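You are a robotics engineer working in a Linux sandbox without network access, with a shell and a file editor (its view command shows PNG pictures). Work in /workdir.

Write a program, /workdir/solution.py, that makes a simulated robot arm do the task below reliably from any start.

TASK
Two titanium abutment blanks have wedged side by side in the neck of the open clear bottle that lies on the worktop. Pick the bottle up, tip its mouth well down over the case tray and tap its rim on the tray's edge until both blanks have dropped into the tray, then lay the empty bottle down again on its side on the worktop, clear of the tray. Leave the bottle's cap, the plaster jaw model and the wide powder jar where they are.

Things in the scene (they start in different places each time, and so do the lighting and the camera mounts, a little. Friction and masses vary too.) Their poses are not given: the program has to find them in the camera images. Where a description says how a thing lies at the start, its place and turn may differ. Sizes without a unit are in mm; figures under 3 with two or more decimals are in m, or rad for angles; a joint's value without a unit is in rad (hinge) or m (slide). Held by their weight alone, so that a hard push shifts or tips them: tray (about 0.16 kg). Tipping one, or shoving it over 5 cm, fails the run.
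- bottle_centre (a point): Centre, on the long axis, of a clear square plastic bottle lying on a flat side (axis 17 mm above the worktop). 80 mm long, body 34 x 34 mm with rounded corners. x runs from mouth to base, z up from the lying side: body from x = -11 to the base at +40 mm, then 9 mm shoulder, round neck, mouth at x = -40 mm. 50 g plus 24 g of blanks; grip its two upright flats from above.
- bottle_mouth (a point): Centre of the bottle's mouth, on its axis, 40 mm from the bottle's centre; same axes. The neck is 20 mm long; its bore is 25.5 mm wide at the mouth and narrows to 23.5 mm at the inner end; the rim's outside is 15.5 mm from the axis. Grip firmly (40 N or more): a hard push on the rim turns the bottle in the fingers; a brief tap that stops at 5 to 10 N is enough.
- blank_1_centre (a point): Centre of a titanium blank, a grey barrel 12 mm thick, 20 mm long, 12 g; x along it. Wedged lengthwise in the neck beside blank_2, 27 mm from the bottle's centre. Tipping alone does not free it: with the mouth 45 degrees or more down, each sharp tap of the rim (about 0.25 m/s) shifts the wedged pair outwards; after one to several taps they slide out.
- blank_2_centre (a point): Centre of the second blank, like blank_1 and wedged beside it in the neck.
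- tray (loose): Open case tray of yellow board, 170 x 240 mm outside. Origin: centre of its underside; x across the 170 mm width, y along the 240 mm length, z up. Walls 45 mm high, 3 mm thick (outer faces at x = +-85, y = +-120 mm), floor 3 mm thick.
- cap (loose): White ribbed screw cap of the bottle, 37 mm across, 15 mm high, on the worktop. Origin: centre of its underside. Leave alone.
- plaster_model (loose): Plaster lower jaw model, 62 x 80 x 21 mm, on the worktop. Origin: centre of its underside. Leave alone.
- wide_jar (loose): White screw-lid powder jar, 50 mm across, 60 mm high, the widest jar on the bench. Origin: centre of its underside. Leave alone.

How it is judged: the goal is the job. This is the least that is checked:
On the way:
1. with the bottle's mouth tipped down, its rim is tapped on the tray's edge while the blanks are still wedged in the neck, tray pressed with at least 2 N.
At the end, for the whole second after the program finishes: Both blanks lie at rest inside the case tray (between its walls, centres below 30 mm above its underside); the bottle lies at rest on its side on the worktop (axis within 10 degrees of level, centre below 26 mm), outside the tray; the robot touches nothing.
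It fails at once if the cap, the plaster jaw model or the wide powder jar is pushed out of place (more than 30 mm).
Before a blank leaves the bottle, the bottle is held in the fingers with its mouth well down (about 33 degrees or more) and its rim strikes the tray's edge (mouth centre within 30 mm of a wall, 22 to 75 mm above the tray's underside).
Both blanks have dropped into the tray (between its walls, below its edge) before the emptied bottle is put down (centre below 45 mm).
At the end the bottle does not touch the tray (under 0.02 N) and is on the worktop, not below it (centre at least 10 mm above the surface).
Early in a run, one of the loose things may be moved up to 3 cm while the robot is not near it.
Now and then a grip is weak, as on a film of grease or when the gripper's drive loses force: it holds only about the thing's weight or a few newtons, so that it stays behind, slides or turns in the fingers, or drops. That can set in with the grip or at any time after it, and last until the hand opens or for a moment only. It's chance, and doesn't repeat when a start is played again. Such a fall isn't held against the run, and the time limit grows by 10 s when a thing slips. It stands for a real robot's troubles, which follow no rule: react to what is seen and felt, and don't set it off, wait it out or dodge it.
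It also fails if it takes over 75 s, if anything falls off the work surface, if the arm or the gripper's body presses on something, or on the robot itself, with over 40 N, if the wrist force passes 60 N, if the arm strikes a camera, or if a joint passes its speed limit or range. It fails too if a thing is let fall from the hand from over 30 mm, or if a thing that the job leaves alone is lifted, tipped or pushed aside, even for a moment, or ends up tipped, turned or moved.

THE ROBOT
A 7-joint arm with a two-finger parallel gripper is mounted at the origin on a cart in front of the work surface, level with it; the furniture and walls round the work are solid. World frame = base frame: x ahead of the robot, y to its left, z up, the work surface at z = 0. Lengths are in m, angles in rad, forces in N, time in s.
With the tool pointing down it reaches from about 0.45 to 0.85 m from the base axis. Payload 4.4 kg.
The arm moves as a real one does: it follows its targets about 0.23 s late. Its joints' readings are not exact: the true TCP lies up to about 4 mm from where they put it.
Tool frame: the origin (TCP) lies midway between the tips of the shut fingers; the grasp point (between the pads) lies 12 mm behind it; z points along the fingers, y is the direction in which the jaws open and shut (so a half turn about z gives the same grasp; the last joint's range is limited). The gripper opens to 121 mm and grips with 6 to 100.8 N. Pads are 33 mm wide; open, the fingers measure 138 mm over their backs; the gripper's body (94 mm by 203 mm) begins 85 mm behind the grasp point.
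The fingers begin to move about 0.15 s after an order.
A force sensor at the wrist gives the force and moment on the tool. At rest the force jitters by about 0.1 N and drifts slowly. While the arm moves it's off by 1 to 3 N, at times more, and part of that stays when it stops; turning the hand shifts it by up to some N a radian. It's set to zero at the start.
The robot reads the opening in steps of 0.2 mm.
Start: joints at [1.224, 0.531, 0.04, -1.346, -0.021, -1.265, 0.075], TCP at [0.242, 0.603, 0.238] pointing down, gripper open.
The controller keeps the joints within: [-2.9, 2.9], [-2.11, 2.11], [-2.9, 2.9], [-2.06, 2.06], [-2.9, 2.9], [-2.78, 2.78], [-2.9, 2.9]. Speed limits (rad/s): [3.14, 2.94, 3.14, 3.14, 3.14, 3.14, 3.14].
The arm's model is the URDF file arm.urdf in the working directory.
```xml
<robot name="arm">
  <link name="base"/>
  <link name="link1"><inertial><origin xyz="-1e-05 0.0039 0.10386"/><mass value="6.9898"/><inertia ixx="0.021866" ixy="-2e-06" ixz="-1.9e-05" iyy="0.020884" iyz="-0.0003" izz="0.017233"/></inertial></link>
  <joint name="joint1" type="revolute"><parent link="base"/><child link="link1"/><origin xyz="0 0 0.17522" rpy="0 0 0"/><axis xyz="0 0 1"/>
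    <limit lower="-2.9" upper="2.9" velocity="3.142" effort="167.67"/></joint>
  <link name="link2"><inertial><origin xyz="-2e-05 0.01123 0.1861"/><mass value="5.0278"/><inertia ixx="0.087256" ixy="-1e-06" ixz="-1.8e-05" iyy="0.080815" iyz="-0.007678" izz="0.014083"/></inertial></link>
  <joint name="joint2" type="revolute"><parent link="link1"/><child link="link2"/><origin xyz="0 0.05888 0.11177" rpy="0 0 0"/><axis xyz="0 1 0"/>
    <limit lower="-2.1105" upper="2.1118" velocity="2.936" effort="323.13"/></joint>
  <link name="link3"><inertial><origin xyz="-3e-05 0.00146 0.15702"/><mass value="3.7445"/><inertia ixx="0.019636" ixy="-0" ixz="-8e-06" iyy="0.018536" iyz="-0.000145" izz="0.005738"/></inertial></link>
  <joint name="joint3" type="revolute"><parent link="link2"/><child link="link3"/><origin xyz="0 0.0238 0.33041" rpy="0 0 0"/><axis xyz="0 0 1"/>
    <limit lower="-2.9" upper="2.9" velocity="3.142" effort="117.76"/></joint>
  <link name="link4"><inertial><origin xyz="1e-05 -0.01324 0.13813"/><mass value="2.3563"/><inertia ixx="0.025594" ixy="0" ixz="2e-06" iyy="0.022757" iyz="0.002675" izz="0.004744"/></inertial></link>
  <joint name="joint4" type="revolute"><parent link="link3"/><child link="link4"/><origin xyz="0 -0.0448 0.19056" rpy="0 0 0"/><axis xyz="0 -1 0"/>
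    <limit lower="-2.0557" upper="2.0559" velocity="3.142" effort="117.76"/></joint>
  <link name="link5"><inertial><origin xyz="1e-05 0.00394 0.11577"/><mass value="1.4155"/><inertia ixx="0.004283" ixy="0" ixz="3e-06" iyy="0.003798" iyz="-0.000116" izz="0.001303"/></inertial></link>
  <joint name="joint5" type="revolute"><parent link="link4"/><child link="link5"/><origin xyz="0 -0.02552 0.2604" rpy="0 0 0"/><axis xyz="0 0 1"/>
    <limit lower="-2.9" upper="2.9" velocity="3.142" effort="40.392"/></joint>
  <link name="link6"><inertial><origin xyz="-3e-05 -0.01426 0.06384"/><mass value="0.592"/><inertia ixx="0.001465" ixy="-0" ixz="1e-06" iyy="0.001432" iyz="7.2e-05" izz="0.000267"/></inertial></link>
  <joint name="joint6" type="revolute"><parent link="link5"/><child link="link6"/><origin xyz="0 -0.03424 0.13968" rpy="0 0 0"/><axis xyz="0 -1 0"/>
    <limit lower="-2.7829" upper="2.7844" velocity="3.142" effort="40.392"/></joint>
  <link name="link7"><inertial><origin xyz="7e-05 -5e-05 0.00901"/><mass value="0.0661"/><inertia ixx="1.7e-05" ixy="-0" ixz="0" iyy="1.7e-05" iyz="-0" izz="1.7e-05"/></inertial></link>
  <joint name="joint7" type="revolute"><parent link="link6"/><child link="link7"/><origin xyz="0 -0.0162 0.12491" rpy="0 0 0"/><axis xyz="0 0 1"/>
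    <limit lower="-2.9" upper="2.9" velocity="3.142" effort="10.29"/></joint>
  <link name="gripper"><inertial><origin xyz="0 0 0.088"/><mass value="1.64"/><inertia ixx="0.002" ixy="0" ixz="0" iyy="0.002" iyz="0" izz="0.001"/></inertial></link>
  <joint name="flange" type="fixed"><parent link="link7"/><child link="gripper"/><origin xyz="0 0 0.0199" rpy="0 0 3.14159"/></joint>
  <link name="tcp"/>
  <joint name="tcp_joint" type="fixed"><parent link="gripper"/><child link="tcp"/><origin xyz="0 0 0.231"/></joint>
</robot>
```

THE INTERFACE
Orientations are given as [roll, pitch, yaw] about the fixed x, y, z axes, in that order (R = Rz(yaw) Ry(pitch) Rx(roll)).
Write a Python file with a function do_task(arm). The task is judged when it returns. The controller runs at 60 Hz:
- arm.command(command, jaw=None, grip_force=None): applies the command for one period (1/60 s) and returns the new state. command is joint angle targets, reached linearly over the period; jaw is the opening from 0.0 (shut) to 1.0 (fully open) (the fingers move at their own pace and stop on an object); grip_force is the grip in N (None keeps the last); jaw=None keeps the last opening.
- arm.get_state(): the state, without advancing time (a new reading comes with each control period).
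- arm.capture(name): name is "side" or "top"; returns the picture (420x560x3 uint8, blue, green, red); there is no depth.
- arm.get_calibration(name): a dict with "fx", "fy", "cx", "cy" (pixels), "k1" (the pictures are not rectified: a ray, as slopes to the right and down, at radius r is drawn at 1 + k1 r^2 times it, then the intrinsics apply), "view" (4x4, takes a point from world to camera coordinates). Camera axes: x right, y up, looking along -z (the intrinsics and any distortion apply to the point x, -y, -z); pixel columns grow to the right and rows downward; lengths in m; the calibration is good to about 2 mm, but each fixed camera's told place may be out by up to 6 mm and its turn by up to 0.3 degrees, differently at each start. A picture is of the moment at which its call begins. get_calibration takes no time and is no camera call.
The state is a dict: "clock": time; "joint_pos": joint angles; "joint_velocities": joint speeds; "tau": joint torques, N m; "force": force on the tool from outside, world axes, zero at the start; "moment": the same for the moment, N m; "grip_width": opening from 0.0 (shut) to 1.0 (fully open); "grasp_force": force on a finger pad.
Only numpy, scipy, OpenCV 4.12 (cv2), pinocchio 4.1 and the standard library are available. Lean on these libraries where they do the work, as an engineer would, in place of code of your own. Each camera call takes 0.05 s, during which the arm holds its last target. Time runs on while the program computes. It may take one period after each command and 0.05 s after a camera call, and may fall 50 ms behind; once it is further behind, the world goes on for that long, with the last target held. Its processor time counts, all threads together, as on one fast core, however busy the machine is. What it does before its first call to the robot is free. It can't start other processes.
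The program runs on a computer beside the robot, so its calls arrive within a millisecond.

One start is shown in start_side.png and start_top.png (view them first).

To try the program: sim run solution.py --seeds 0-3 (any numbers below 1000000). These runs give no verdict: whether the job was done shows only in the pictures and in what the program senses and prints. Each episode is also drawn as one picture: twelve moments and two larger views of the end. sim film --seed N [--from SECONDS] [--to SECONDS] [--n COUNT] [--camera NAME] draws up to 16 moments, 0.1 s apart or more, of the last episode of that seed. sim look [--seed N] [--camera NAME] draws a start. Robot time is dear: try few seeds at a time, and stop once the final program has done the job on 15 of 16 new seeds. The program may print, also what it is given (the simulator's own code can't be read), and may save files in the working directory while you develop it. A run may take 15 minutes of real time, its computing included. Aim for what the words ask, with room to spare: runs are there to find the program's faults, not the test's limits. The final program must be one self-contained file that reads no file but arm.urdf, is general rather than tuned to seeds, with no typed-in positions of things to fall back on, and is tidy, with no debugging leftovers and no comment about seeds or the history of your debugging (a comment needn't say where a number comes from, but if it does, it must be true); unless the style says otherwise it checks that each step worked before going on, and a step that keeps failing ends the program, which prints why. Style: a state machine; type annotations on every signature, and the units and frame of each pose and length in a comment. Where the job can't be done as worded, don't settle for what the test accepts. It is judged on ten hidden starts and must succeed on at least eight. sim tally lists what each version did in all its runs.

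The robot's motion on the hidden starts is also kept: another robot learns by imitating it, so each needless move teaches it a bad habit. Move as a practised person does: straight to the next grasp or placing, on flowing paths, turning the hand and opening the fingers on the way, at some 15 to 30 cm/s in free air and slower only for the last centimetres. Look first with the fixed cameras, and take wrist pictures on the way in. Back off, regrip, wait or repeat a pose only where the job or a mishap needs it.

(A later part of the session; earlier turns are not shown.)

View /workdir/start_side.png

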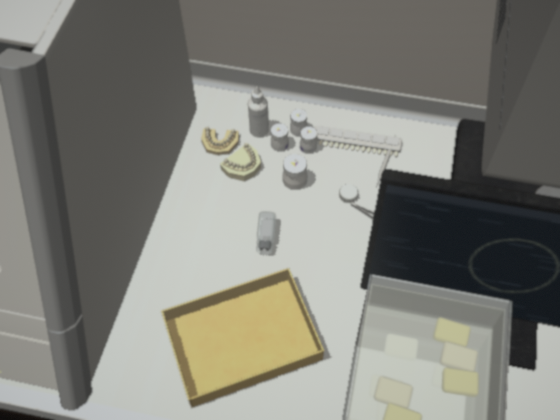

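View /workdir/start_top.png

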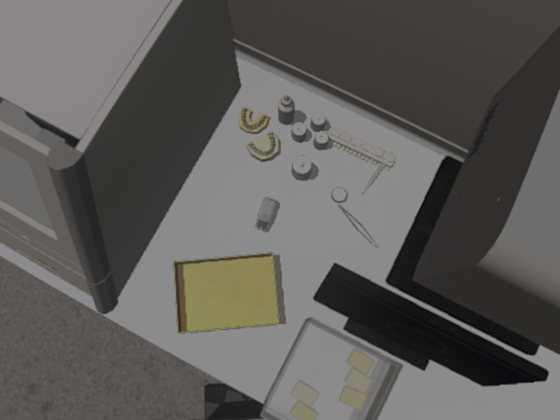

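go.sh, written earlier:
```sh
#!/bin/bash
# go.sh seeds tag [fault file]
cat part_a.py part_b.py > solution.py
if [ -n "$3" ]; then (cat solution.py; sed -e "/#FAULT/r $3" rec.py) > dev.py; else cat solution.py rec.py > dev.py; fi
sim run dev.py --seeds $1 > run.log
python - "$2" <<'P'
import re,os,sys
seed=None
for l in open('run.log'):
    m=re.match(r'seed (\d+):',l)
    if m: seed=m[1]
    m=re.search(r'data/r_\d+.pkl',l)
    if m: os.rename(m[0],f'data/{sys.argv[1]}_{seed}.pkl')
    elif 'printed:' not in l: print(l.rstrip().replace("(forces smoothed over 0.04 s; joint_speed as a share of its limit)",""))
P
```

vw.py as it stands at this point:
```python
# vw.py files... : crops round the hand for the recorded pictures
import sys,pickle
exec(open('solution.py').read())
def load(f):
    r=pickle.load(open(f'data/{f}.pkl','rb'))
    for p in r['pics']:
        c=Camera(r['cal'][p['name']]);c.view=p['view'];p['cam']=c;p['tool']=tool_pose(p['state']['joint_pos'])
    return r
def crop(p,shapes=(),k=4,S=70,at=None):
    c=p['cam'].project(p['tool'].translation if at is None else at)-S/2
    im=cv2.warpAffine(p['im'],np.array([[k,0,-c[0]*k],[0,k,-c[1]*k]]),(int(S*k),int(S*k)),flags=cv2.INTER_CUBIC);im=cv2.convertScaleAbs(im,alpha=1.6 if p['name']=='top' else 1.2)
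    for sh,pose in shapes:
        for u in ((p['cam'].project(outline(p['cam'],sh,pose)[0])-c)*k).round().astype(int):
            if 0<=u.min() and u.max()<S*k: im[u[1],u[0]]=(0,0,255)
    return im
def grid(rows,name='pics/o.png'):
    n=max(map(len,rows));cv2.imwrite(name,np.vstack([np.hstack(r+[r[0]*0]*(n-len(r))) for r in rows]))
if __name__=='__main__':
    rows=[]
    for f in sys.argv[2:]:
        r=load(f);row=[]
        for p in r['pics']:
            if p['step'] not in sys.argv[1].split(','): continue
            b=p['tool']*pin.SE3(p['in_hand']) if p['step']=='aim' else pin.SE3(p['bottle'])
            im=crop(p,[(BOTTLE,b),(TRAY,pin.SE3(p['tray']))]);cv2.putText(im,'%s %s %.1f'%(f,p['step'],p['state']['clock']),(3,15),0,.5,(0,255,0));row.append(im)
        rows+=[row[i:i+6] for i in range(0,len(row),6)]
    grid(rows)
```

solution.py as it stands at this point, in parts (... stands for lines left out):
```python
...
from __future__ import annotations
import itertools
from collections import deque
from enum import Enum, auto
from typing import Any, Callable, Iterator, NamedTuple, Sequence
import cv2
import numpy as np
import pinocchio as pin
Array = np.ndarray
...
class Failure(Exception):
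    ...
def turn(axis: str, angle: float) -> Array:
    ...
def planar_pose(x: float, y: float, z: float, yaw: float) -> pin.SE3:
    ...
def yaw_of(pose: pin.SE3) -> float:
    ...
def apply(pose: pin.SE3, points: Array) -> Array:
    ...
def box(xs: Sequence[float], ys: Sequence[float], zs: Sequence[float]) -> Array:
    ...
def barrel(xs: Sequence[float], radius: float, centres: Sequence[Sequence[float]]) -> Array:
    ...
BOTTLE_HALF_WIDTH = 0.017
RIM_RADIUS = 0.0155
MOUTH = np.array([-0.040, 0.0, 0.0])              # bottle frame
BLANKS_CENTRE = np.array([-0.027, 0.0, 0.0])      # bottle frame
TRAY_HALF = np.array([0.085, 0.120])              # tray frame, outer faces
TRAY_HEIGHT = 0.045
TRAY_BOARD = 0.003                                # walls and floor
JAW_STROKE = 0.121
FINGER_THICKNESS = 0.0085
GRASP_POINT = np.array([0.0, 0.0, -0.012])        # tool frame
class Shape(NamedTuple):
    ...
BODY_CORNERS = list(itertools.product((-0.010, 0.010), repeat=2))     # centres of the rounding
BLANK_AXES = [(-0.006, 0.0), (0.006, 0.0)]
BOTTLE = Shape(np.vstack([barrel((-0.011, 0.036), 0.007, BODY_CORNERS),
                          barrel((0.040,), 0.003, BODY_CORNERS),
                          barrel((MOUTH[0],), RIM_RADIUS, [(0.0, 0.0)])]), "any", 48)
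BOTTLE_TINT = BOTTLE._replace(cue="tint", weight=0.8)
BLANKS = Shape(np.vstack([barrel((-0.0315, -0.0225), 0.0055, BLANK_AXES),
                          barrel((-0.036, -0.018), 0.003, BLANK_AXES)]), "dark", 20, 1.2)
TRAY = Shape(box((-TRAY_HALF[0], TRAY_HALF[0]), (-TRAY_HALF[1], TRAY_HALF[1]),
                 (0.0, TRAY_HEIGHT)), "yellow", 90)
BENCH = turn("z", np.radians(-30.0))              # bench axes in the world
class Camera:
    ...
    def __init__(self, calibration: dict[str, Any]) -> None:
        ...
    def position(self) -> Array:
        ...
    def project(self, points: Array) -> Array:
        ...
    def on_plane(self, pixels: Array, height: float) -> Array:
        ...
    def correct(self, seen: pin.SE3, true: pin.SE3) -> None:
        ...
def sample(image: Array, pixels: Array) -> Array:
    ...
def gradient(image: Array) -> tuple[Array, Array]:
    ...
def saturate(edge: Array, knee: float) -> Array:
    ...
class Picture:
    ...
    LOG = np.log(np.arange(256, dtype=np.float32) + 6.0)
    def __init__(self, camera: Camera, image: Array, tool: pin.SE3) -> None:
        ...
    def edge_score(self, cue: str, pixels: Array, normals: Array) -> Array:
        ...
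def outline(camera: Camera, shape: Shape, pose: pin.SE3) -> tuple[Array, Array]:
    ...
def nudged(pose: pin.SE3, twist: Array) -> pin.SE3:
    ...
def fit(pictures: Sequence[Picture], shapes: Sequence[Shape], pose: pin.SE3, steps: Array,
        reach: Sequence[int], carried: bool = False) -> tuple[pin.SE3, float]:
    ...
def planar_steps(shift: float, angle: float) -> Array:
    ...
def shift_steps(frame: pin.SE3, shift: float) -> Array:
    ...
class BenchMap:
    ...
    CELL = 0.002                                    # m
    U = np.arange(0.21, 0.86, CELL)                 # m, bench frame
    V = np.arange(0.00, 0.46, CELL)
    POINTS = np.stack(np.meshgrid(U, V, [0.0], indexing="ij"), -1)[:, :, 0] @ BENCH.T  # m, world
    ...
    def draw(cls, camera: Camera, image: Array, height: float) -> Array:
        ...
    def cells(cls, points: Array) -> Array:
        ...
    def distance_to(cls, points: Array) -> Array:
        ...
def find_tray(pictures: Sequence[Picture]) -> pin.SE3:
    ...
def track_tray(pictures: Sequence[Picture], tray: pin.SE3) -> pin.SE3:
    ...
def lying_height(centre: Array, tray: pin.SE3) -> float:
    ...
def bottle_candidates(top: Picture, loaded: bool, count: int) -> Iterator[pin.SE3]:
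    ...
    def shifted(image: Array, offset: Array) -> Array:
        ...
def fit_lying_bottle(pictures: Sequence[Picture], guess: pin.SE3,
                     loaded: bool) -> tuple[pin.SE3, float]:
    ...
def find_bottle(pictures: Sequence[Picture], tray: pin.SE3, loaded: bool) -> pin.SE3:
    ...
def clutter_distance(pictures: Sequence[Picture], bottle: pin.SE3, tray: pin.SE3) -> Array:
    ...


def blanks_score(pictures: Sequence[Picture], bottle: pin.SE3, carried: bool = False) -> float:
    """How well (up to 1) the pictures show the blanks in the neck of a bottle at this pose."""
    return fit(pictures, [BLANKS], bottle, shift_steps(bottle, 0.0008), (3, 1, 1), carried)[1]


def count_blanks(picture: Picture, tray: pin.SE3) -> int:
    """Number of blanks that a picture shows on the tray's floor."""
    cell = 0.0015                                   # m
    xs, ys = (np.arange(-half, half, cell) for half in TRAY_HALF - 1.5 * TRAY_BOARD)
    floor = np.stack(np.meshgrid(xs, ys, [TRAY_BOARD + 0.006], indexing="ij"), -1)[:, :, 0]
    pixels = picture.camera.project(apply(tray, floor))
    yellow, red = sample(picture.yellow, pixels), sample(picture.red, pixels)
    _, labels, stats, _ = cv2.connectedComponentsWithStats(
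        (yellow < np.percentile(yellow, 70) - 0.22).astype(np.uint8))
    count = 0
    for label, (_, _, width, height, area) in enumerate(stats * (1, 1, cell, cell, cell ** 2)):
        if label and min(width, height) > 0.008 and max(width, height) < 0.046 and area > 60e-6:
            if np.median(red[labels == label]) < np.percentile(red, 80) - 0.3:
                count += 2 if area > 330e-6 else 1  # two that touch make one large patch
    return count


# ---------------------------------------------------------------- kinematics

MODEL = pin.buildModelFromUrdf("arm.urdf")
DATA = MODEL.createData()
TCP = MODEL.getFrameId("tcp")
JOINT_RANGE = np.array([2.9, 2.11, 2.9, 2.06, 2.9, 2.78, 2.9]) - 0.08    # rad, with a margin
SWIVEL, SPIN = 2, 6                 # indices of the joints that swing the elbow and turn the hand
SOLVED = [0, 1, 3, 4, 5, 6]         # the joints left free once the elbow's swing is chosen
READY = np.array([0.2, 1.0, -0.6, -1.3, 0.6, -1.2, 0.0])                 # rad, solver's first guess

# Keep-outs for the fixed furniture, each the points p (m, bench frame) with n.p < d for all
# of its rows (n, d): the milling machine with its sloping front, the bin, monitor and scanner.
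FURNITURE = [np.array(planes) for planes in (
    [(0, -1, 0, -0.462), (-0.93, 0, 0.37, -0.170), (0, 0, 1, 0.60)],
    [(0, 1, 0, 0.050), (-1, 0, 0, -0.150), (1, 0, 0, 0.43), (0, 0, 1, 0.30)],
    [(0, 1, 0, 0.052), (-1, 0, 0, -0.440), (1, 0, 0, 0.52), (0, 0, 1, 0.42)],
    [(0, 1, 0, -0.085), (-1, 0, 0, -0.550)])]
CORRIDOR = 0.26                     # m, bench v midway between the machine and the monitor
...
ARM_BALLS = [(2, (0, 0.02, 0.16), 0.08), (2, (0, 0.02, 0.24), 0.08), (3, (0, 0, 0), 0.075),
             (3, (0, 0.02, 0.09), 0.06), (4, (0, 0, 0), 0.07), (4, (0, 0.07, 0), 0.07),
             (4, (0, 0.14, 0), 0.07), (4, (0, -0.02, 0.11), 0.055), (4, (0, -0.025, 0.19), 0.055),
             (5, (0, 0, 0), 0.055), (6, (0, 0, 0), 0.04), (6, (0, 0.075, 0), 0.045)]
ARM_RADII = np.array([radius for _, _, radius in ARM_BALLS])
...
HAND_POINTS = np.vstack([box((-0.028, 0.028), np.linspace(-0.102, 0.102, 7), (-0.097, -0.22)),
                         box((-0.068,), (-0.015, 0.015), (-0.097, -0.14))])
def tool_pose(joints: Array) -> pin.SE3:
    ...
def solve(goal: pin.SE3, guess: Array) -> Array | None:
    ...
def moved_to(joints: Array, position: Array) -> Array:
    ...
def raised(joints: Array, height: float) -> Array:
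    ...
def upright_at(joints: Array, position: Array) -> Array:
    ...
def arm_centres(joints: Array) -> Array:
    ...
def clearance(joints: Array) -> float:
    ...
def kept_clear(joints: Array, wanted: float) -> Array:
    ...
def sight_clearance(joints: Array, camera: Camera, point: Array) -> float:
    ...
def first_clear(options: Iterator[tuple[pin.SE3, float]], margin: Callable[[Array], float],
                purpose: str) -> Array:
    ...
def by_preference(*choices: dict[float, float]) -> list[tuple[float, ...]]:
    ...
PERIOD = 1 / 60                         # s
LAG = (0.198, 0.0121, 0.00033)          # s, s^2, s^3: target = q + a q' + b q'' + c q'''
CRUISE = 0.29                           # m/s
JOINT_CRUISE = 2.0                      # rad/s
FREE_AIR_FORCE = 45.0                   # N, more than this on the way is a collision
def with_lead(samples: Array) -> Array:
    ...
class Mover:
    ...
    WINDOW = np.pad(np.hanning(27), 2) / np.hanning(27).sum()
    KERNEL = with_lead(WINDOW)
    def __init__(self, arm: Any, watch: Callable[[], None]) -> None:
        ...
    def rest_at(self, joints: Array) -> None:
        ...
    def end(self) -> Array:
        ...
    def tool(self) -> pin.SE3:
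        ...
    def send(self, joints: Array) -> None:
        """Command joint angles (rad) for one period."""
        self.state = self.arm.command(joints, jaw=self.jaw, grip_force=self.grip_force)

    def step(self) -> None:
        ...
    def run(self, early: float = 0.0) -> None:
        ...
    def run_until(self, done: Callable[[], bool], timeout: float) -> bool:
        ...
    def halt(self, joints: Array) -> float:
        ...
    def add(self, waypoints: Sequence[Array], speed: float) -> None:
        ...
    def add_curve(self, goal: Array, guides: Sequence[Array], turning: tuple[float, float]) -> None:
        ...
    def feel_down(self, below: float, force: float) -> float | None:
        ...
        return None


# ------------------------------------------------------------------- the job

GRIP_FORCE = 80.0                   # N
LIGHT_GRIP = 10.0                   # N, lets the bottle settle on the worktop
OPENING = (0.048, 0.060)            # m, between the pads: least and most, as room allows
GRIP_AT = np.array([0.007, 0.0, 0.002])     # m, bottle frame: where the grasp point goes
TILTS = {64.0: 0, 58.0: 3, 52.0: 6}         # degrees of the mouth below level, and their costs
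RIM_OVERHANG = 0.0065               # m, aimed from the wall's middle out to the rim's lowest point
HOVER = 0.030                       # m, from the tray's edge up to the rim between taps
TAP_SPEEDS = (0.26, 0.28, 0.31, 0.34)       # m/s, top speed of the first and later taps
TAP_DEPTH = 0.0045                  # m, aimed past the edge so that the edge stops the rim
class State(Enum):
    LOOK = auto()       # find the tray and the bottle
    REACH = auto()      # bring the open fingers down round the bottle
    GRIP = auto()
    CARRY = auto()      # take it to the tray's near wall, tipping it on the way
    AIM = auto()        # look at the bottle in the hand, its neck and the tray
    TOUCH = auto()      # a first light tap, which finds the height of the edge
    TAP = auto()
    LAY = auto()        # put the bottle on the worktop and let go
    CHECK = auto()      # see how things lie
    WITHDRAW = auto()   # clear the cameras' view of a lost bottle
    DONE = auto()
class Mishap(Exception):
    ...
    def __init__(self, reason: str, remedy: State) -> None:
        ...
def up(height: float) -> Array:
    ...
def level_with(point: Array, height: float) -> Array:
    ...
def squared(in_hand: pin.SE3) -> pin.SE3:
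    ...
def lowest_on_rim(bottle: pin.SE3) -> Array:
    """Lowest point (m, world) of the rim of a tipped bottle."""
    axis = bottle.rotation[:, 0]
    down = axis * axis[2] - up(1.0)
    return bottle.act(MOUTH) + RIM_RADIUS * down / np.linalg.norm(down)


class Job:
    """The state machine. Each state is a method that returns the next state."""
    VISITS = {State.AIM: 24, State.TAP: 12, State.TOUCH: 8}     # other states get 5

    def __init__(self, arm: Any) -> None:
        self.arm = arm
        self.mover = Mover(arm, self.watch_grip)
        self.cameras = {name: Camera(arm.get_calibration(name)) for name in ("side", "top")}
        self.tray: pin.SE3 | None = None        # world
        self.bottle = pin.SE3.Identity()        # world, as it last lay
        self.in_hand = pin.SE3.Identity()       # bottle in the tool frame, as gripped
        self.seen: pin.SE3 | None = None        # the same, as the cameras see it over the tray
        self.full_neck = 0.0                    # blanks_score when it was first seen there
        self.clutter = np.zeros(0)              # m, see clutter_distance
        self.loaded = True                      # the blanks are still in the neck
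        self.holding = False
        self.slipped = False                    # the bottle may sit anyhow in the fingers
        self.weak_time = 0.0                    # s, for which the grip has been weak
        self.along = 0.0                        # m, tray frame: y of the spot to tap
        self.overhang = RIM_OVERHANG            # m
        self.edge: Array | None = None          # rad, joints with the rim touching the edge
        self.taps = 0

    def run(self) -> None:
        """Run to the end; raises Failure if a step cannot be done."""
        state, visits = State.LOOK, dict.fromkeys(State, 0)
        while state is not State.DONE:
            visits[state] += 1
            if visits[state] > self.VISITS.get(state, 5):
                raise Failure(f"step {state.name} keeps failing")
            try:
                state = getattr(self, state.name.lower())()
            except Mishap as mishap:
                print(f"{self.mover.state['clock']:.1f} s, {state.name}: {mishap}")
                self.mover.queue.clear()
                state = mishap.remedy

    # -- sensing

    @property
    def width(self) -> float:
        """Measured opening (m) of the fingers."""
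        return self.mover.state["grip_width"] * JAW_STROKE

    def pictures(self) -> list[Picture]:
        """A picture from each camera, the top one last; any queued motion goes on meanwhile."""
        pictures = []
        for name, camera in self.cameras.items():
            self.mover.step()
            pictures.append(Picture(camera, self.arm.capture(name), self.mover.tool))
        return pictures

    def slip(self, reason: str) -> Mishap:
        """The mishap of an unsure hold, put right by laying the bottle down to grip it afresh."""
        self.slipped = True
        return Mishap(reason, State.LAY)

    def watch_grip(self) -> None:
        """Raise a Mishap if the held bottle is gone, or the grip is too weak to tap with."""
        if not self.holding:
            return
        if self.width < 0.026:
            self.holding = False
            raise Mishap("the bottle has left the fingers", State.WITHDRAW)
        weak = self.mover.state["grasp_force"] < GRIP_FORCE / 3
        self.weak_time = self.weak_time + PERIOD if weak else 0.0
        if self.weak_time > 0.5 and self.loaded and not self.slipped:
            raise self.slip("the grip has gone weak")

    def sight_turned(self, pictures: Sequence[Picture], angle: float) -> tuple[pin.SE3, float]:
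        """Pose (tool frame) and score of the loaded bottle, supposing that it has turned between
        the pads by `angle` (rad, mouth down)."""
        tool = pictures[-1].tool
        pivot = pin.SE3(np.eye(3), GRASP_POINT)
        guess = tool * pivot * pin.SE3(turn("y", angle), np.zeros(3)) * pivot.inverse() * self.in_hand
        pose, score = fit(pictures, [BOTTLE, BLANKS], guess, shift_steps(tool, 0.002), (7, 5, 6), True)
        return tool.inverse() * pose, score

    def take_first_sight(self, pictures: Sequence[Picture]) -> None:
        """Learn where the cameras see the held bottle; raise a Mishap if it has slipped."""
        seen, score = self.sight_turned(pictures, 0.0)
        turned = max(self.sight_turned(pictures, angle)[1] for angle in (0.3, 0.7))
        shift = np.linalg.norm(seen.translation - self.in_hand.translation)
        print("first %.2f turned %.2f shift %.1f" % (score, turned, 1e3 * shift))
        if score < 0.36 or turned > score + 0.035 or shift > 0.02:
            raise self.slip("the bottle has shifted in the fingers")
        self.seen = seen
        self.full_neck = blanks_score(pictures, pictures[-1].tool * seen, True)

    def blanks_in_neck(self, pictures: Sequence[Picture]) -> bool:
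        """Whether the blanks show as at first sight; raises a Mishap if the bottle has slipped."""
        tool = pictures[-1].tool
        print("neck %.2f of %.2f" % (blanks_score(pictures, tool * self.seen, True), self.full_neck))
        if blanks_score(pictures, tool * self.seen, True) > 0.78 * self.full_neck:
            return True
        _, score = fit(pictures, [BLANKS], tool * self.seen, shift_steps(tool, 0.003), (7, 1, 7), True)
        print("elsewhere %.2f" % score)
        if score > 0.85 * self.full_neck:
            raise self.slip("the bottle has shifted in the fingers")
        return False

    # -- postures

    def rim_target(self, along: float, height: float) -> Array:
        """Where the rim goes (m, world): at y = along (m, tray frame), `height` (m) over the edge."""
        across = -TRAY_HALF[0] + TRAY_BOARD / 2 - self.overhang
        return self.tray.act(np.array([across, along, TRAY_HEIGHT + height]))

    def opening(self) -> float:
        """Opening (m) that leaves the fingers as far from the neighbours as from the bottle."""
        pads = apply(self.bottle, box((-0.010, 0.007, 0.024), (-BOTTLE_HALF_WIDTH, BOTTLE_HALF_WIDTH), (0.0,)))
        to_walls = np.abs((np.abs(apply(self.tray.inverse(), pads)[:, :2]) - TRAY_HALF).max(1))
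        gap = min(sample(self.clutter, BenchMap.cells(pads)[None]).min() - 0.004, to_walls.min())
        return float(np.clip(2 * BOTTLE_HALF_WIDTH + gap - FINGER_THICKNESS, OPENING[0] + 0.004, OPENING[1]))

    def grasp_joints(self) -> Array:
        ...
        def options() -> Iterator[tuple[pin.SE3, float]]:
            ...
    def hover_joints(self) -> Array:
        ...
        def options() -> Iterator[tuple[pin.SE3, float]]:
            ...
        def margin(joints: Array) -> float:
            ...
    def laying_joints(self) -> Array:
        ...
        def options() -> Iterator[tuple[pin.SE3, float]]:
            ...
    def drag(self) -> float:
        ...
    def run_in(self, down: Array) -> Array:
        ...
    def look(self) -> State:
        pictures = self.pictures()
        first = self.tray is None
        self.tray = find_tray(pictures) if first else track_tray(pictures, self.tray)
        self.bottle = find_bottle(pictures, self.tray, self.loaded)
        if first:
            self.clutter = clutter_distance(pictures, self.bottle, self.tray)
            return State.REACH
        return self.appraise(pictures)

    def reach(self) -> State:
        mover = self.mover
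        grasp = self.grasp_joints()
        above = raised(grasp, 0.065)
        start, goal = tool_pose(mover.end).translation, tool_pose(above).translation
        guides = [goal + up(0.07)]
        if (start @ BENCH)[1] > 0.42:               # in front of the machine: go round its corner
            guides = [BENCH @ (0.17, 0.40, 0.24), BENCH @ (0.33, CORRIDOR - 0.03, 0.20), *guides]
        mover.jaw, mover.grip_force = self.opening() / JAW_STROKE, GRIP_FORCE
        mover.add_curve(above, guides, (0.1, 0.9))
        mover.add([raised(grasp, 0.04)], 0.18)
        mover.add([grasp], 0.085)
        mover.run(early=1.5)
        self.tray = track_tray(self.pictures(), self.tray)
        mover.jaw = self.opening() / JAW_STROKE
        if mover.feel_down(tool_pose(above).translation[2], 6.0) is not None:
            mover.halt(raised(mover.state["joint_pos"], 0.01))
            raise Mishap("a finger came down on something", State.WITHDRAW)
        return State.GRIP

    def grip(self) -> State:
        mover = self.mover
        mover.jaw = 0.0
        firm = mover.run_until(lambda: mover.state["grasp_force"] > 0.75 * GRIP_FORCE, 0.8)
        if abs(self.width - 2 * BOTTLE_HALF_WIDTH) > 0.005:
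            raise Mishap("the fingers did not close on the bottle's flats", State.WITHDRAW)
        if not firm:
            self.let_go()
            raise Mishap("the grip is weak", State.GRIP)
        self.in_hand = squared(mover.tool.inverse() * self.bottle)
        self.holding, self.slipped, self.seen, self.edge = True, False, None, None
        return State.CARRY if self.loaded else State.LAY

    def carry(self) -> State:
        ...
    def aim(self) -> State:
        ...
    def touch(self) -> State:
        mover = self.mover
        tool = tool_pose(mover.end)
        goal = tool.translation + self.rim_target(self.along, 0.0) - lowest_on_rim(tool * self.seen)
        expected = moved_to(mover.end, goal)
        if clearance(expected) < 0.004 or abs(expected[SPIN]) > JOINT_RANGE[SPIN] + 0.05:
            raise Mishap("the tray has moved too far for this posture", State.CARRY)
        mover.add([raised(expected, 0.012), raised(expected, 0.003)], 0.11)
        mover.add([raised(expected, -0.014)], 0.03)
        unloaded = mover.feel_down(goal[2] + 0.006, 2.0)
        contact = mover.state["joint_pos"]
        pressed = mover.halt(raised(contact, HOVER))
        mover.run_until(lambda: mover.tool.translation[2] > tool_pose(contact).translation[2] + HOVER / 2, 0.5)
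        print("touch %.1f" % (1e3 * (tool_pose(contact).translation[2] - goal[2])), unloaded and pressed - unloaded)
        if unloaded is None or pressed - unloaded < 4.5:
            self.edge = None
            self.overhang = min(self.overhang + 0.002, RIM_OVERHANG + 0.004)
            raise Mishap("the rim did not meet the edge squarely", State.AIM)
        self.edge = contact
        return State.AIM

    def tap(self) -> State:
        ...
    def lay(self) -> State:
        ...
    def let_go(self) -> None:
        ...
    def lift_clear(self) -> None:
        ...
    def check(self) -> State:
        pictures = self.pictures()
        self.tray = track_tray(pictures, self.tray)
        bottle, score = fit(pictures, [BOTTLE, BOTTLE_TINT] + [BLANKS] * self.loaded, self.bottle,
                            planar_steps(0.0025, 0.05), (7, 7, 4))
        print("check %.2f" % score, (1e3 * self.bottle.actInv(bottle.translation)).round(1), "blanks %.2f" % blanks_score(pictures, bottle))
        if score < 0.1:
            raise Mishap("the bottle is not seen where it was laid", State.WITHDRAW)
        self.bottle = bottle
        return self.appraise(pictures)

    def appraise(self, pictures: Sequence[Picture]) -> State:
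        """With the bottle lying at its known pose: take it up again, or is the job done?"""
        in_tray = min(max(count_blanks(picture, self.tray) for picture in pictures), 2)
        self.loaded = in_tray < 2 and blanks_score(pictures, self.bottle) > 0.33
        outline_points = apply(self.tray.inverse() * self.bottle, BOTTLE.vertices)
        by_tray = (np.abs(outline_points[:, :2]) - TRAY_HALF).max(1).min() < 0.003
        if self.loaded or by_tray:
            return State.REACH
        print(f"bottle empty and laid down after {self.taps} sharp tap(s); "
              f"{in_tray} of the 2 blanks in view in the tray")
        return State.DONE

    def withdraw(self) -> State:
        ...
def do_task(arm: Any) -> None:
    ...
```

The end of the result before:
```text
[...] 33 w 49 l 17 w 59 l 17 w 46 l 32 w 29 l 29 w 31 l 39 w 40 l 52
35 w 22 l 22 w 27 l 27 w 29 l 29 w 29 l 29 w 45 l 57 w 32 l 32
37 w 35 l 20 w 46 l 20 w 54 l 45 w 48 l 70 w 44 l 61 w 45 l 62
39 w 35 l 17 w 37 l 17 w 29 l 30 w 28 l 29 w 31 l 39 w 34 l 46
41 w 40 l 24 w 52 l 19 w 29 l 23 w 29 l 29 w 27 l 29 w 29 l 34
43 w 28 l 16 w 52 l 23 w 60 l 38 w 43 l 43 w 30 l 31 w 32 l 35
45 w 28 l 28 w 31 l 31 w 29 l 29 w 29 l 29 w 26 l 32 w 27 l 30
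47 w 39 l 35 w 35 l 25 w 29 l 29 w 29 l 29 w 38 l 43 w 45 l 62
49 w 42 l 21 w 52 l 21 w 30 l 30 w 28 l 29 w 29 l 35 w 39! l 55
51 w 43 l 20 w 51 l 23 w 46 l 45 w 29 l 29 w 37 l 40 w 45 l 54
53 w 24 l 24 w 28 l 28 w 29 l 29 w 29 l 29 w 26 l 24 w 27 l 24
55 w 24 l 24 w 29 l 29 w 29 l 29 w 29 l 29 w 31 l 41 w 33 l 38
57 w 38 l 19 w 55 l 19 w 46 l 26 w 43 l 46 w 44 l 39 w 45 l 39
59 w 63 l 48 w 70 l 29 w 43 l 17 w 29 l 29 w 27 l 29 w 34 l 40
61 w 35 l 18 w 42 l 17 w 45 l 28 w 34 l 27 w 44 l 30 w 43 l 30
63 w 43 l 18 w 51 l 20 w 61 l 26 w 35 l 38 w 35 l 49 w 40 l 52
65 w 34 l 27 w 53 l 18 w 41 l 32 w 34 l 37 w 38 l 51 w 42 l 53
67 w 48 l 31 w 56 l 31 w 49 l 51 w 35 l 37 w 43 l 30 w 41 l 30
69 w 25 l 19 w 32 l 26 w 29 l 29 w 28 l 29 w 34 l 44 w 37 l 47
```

```bash
cd /workdir && python - <<'P'
s=open('part_b.py').read()
s=s.replace('''JOINT_RANGE = np.array([2.9, 2.11, 2.9, 2.06, 2.9, 2.78, 2.9]) - 0.08    # rad, with a margin
''','''JOINT_LIMIT = np.array([2.9, 2.11, 2.9, 2.06, 2.9, 2.78, 2.9]) - 0.02    # rad, for any command
JOINT_RANGE = JOINT_LIMIT - 0.06                                         # rad, for planned postures
''')
s=s.replace("self.arm.command(joints, jaw=self.jaw, grip_force=self.grip_force)","self.arm.command(np.clip(joints, -JOINT_LIMIT, JOINT_LIMIT),\n                                      jaw=self.jaw, grip_force=self.grip_force)")
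s=s.replace("abs(expected[SPIN]) > JOINT_RANGE[SPIN] + 0.05","abs(expected[SPIN]) > JOINT_LIMIT[SPIN] - 0.01")
open('part_b.py','w').write(s)
P
cat > f_weak.txt <<'E'
    F=dict(t0=None,done=False)
    def fault(j,g):
        t=arm.get_state()['clock']
        if F['t0'] is None and r.ev and r.ev[-1][1]==WHEN[0] and t>=r.ev[-1][0]+WHEN[1]: F['t0']=t;print('FAULT',WHEN,round(t,2))
        if F['t0'] is not None and not F['done']:
            if j>0.1: F['done']=True
            else: return j,1.0
        return j,g
    r.fault=fault
    if WHEN[2]:
        oc=r.command
        def command(q,jaw=None,grip_force=None):
            st=dict(oc(q,jaw=jaw,grip_force=grip_force))
            if F['t0'] is not None and not F['done'] and st['grasp_force']>.5: st['grasp_force']=grip_force
            return st
        r.command=command
E
mk(){ (echo "    WHEN=('$1',$2,$4)"; cat $3) > fault.txt; }
mk carry 0.9 f_drop.txt 0; ./go.sh 13 g fault.txt; mk carry 0.5 f_weak.txt 0; ./go.sh 15 g fault.txt;  mk grip 0.0 f_weak.txt 1; ./go.sh 16 g fault.txt
```

```text
seed 13: ran (21.94 s, 0.61 s of it while the program computed)
  peaks : {'wrist_N': 16.44, 'joint_speed': 0.64}
    FAULT ('carry', 0.9, 0) 5.31
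    5.9 s, CARRY: the bottle has left the fingers
    11.9 s, GRIP: the fingers did not close on the bottle's flats
    lay 4.4
    check 0.30 [-5.3 -6.5  0. ] blanks 0.11
    bottle empty and laid down after 0 sharp tap(s); 0 of the 2 blanks in view in the tray
    look@0.0 reach@0.1 grip@4.1 carry@4.4 withdraw@5.9 look@8.6 reach@8.7 grip@11.6 withdraw@11.9 look@14.7 reach@14.8 grip@17.7 lay@18.0 check@20.5
    stalls [(0.1, 0.28), (8.7, 0.25), (14.8, 0.28)]
seed 13 drawn, picture: /workdir/pics/film_101_13.png
1 run
seed 15: ran (10.17 s, 0.22 s of it while the program computed)
  peaks : {'wrist_N': 16.96, 'joint_speed': 0.64}
    FAULT ('carry', 0.5, 0) 5.3
    5.8 s, CARRY: the grip has gone weak
    lay 0.3
    check 0.23 [ 7.8 -8.3 -0. ] blanks 0.21
    bottle empty and laid down after 0 sharp tap(s); 0 of the 2 blanks in view in the tray
    look@0.0 reach@0.1 grip@4.5 carry@4.8 lay@5.8 check@8.7
    stalls [(0.1, 0.28)]
seed 15 drawn, picture: /workdir/pics/film_102_15.png
1 run
seed 16: ran (20.59 s, 0.41 s of it while the program computed)
  peaks : {'wrist_N': 17.09, 'joint_speed': 0.64}
    FAULT ('grip', 0.0, 1) 4.51
    4.8 s, GRIP: the fingers did not close on the bottle's flats
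    first 0.51 turned 0.49 shift 7.0
    touch -3.6 8.99127152208746
    neck 0.63 of 0.63
    off 0.2
    neck 0.15 of 0.63
    elsewhere 0.26
    lay 0.3
    check 0.38 [ 6.8  5.1 -0. ] blanks -0.06
    bottle empty and laid down after 1 sharp tap(s); 2 of the 2 blanks in view in the tray
    look@0.0 reach@0.1 grip@4.5 withdraw@4.8 look@8.0 reach@8.1 grip@11.8 carry@12.2 aim@14.4 touch@14.5 aim@15.5 tap@15.6 aim@16.3 lay@16.4 check@19.2
    stalls [(0.1, 0.31), (8.1, 0.23)]
seed 16 drawn, picture: /workdir/pics/film_103_16.png
1 run
```

View /workdir/pics/film_101_13.png

```bash
cd /workdir && python vw.py check,look g_15 g_13
```

View /workdir/pics/film_102_15.png

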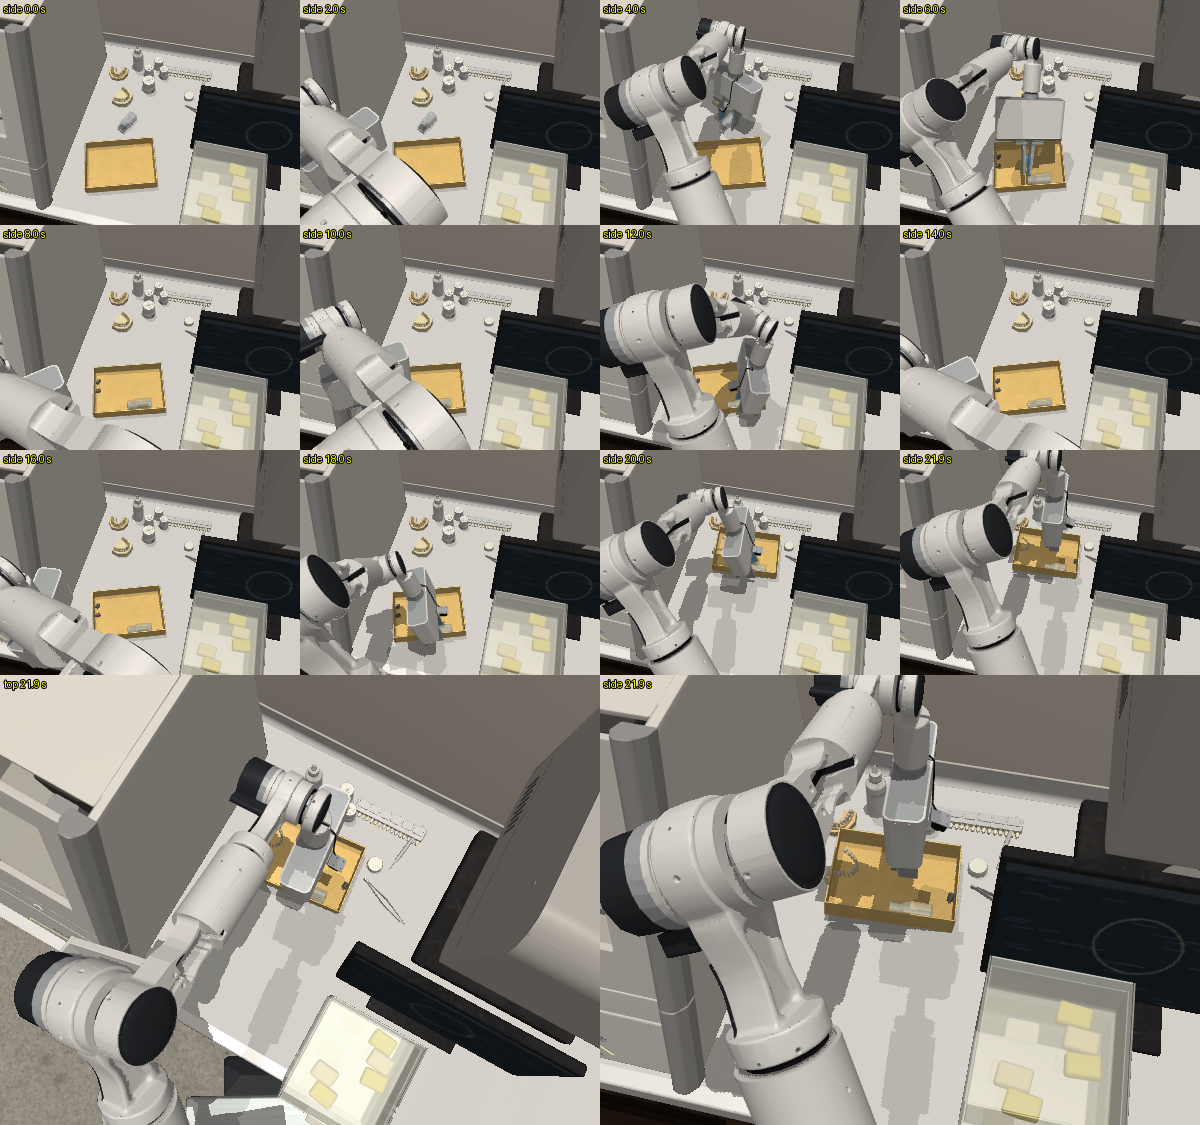

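```text
Traceback (most recent call last):
  File "/workdir/vw.py", line 25, in <module>
    im=crop(p,[(BOTTLE,b),(TRAY,pin.SE3(p['tray']))]);cv2.putText(im,'%s %s %.1f'%(f,p['step'],p['state']['clock']),(3,15),0,.5,(0,255,0));row.append(im)
                                ~~~~~~~^^^^^^^^^^^
Boost.Python.ArgumentError: Python argument types in
    SE3.__init__(SE3, NoneType)
did not match C++ signature:
    __init__(boost::python::api::object, pinocchio::SE3Tpl<double, 0> clone)
    __init__(boost::python::api::object, pinocchio::SE3Tpl<double, 0> clone)
    __init__(_object* self, pinocchio::SE3Tpl<double, 0> clone)
    __init__(_object* self, Eigen::Matrix<double, 4, 4, 0, 4, 4> array)
    __init__(_object* self, int int)
    __init__(_object* self, Eigen::Quaternion<double, 0> quat, Eigen::Matrix<double, 3, 1, 0, 3, 1> translation)
    __init__(_object* self, Eigen::Matrix<double, 3, 3, 0, 3, 3> rotation, Eigen::Matrix<double, 3, 1, 0, 3, 1> translation)
    __init__(_object* self)
```

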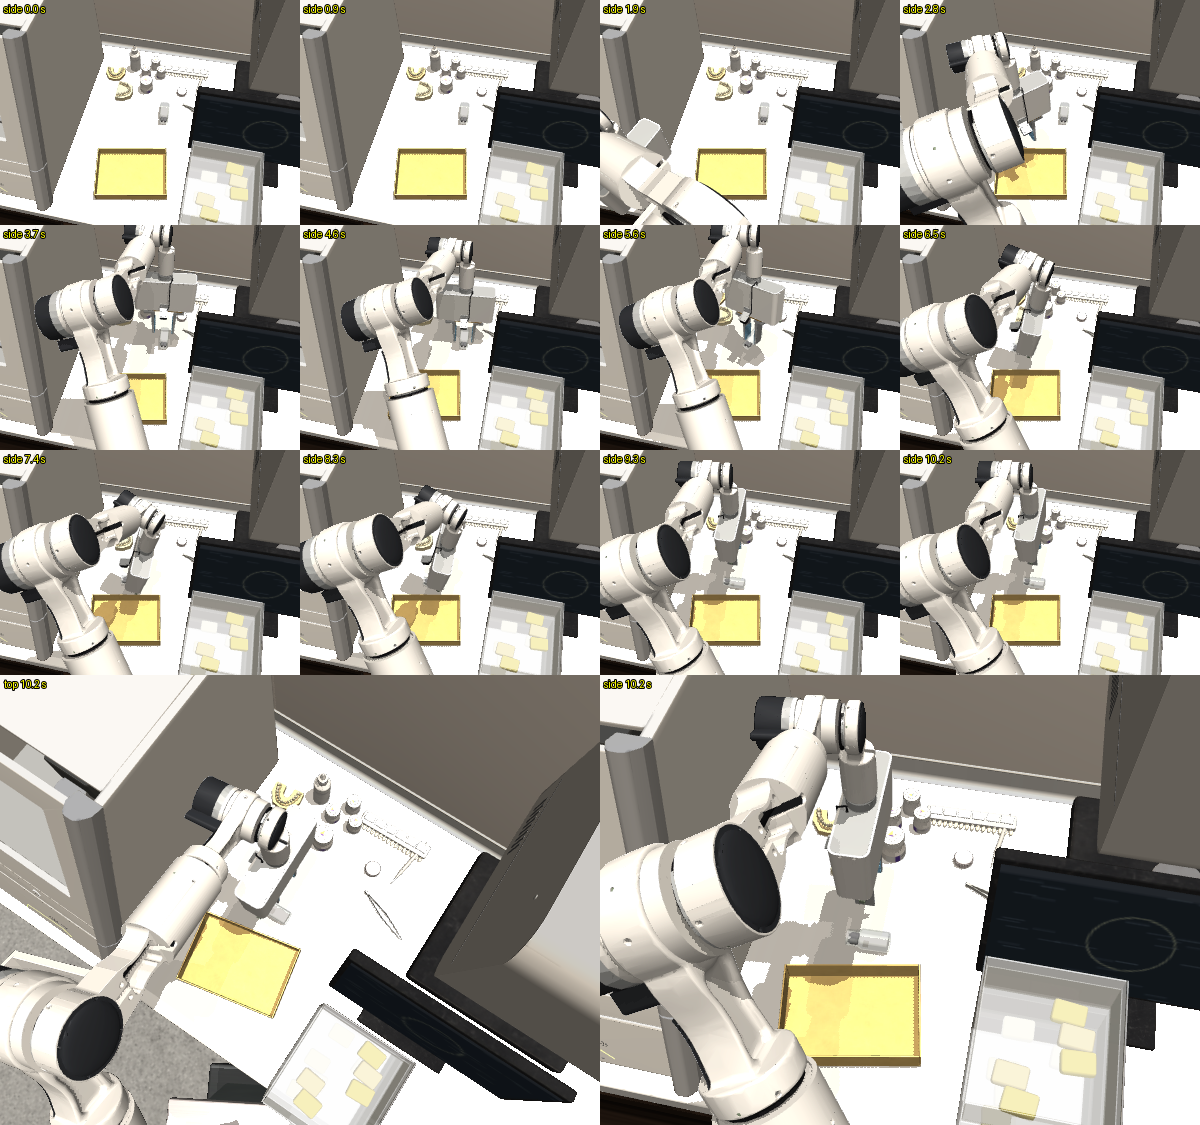

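```bash
cd /workdir && python - <<'P'
s=open('part_b.py').read()
def rep(a,b):
    global s
    assert s.count(a)==1,a
    s=s.replace(a,b)
rep('''def count_blanks(picture: Picture, tray: pin.SE3) -> int:
''','''def outside_tray(points: Array, tray: pin.SE3) -> Array:
    """How far (m) points (n, 3; m, world) lie outside the tray's walls; negative inside."""
    return (np.abs(apply(tray.inverse(), points)[:, :2]) - TRAY_HALF).max(1)


def count_blanks(picture: Picture, tray: pin.SE3) -> int:
''')
rep('''        pads = apply(self.bottle, box((-0.010, 0.007, 0.024), (-BOTTLE_HALF_WIDTH, BOTTLE_HALF_WIDTH), (0.0,)))
        to_walls = np.abs((np.abs(apply(self.tray.inverse(), pads)[:, :2]) - TRAY_HALF).max(1))
        gap = min(sample(self.clutter, BenchMap.cells(pads)[None]).min() - 0.004, to_walls.min())
        return float(np.clip(2 * BOTTLE_HALF_WIDTH + gap - FINGER_THICKNESS, OPENING[0] + 0.004, OPENING[1]))
''','''        pads = apply(self.bottle, PAD_SPOTS)
        gap = min(sample(self.clutter, BenchMap.cells(pads)[None]).min() - 0.004,
                  np.abs(outside_tray(pads, self.tray)).min())
        return float(np.clip(2 * BOTTLE_HALF_WIDTH + gap - FINGER_THICKNESS, *OPENING))
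''')
rep("OPENING = (0.048, 0.060) ","OPENING = (0.052, 0.060) ")
rep('''TILTS = {''','''PAD_SPOTS = box((-0.010, 0.007, 0.024), (-BOTTLE_HALF_WIDTH, BOTTLE_HALF_WIDTH), (0.0,))
TILTS = {''')
rep('''        grasp = self.grasp_joints()
''','''        if np.abs(outside_tray(apply(self.bottle, PAD_SPOTS), self.tray)).min() < FINGER_THICKNESS:
            raise Failure("there is no room for a finger between the bottle and the tray's wall")
        grasp = self.grasp_joints()
''')
rep('''        if abs(self.width - 2 * BOTTLE_HALF_WIDTH) > 0.005:
            raise Mishap("the fingers did not close on the bottle's flats", State.WITHDRAW)
''','''        if abs(self.width - 2 * BOTTLE_HALF_WIDTH) > (0.002 if firm else 0.008):
            self.let_go()
            raise Mishap("the fingers did not close on the bottle's flats", State.WITHDRAW)
''')
rep('''        self.bottle = find_bottle(pictures, self.tray, self.loaded)
        if first:
''','''        self.bottle = find_bottle(pictures, self.tray, first or self.blanks_in_tray(pictures) == 0)
        if first:
''')
rep('''    # -- postures
''','''    def blanks_in_tray(self, pictures: Sequence[Picture]) -> int:
        """Number of blanks (0 to 2) that the better of the pictures shows in the tray."""
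        return min(max(count_blanks(picture, self.tray) for picture in pictures), 2)

    # -- postures
''')
rep('''        if score < 0.1:
            raise Mishap("the bottle is not seen where it was laid", State.WITHDRAW)
''','''        if score < 0.18:
            raise Mishap("the bottle is not seen where it was laid", State.WITHDRAW)
        if (blanks_score(pictures, bottle) < 0.42 if self.loaded else self.blanks_in_tray(pictures) == 0):
            raise Mishap("the blanks are not in plain view", State.WITHDRAW)
''')
a=s.index("        in_tray = min(max(count_blanks(picture, self.tray) for picture in pictures), 2)\n        self.loaded");b=s.index('        print(f"bottle empty')
s=s[:a]+'''        in_tray = self.blanks_in_tray(pictures)
        self.loaded = in_tray < 2 and blanks_score(pictures, self.bottle) > 0.33
        if not self.loaded and in_tray == 0:
            raise Failure("the blanks are seen neither in the neck nor in the tray")
        if self.loaded or outside_tray(apply(self.bottle, BOTTLE.vertices), self.tray).min() < 0.003:
            return State.REACH
'''+s[b:]
open('part_b.py','w').write(s)
P
cat part_a.py part_b.py > solution.py
python - <<'E'
import pickle
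src=open('tp.py').read();exec(src[:src.index('o=[]\nfor i')])
d=[];g=[]
for i in range(70):
    a=A(i);j=Job(a);a.job=j;j.look();d.append(np.abs(outside_tray(apply(j.bottle,PAD_SPOTS),j.tray)).min());g.append(sample(j.clutter, BenchMap.cells(apply(j.bottle,PAD_SPOTS))[None]).min())
print(np.sort(d)[:10]*1e3,np.sort(g)[:10]*1e3)
for f in 'd_0 d_1 d_2 d_3 f_8 f_9 f_10 f_11 g_15'.split():
    r=pickle.load(open(f'data/{f}.pkl','rb'));k=[e[2] for e in r['ev'] if e[1]=='carry'][0];print(f,[round(s['grip_width']*121,1) for _,s in r['log'][k-2:k+30:4]])
E
sed -i "s/st\['grasp_force'\]>.5:/st['grasp_force']>.5 and st['grip_width']<.29:/" f_weak.txt
mk(){ (echo "    WHEN=('$1',$2,$4)"; cat $3) > fault.txt; }
mk carry 0.5 f_weak.txt 0; ./go.sh 15 g fault.txt;  mk grip 0.0 f_weak.txt 1; ./go.sh 16-17 g fault.txt
```

```text
[47.57 51.76 52.47 53.66 53.7  53.83 58.48 59.27 61.96 62.72] [ 5.97  6.63  7.46 15.52 19.29 21.18 26.86 33.51 36.99 37.19]
d_0 [35.5, 34.0, 34.0, 34.0, 34.0, 34.0, 34.0, 34.0]
d_1 [36.8, 34.4, 34.4, 33.4, 33.4, 33.4, 33.4, 33.4]
d_2 [34.2, 33.6, 33.6, 33.6, 33.6, 33.6, 33.6, 33.6]
d_3 [34.2, 33.6, 33.6, 33.6, 33.6, 33.6, 33.6, 33.6]
f_8 [34.4, 33.8, 33.8, 33.8, 33.8, 33.8, 33.8, 33.8]
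f_9 [34.2, 33.6, 33.6, 33.6, 33.6, 33.6, 33.6, 33.6]
f_10 [34.2, 33.6, 33.6, 33.6, 33.6, 33.6, 33.6, 33.6]
f_11 [34.2, 33.6, 33.6, 33.6, 33.6, 33.6, 33.6, 33.6]
g_15 [34.2, 33.6, 33.6, 33.6, 33.6, 33.6, 33.6, 33.6]
seed 15: ran (23.47 s, 0.45 s of it while the program computed)
  peaks : {'wrist_N': 17.23, 'joint_speed': 0.64}
    FAULT ('carry', 0.5, 0) 5.4
    5.9 s, CARRY: the grip has gone weak
    lay 0.3
    check 0.23 [ 7.8 -8.3 -0. ] blanks 0.21
    8.9 s, CHECK: the blanks are not in plain view
    first 0.48 turned 0.45 shift 7.0
    touch -1.2 9.512007204675221
    neck 0.58 of 0.56
    off 0.3
    neck 0.59 of 0.56
    off 0.3
    neck -0.03 of 0.56
    elsewhere 0.31
    lay -0.0
    check 0.31 [ 4.4 -7.2  0. ] blanks -0.17
    bottle empty and laid down after 2 sharp tap(s); 2 of the 2 blanks in view in the tray
    look@0.0 reach@0.1 grip@4.5 carry@4.9 lay@5.9 check@8.8 withdraw@8.9 look@11.5 reach@11.6 grip@14.9 carry@15.2 aim@16.7 touch@16.8 aim@17.7 tap@17.8 aim@18.5 tap@18.6 aim@19.2 lay@19.3 check@22.0
    stalls [(0.1, 0.35), (11.6, 0.23)]
seed 15 drawn, picture: /workdir/pics/film_104_15.png
1 run
seed 16: ran (13.32 s, 0.26 s of it while the program computed)
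  peaks : {'wrist_N': 15.54, 'joint_speed': 0.64}
    FAULT ('grip', 0.0, 1) 4.53
    first 0.52 turned 0.49 shift 6.8
    touch -5.0 8.4643512141528
    neck 0.63 of 0.63
    off 0.1
    neck 0.05 of 0.63
    elsewhere 0.18
    lay 0.5
    check 0.38 [ 8.7  5.2 -0. ] blanks -0.04
    bottle empty and laid down after 1 sharp tap(s); 2 of the 2 blanks in view in the tray
    look@0.0 reach@0.1 grip@4.5 carry@4.9 aim@7.2 touch@7.2 aim@8.3 tap@8.4 aim@9.1 lay@9.2 check@11.9
    stalls [(0.1, 0.33)]
seed 17: ran (13.07 s, 0.21 s of it while the program computed)
  peaks : {'wrist_N': 16.37, 'joint_speed': 0.64}
    FAULT ('grip', 0.0, 1) 4.21
    first 0.48 turned 0.45 shift 10.3
    touch -6.5 8.28833140712339
    neck 0.59 of 0.58
    off -0.1
    neck 0.11 of 0.58
    elsewhere 0.27
    lay 0.5
    check 0.39 [14.6 -1.4  0. ] blanks 0.15
    bottle empty and laid down after 1 sharp tap(s); 2 of the 2 blanks in view in the tray
    look@0.0 reach@0.1 grip@4.2 carry@4.6 aim@6.8 touch@6.9 aim@8.1 tap@8.2 aim@8.9 lay@8.9 check@11.6
    stalls [(0.1, 0.28)]
seed 16 drawn, picture: /workdir/pics/film_106_16.png
seed 17 drawn, picture: /workdir/pics/film_106_17.png
2 run
```

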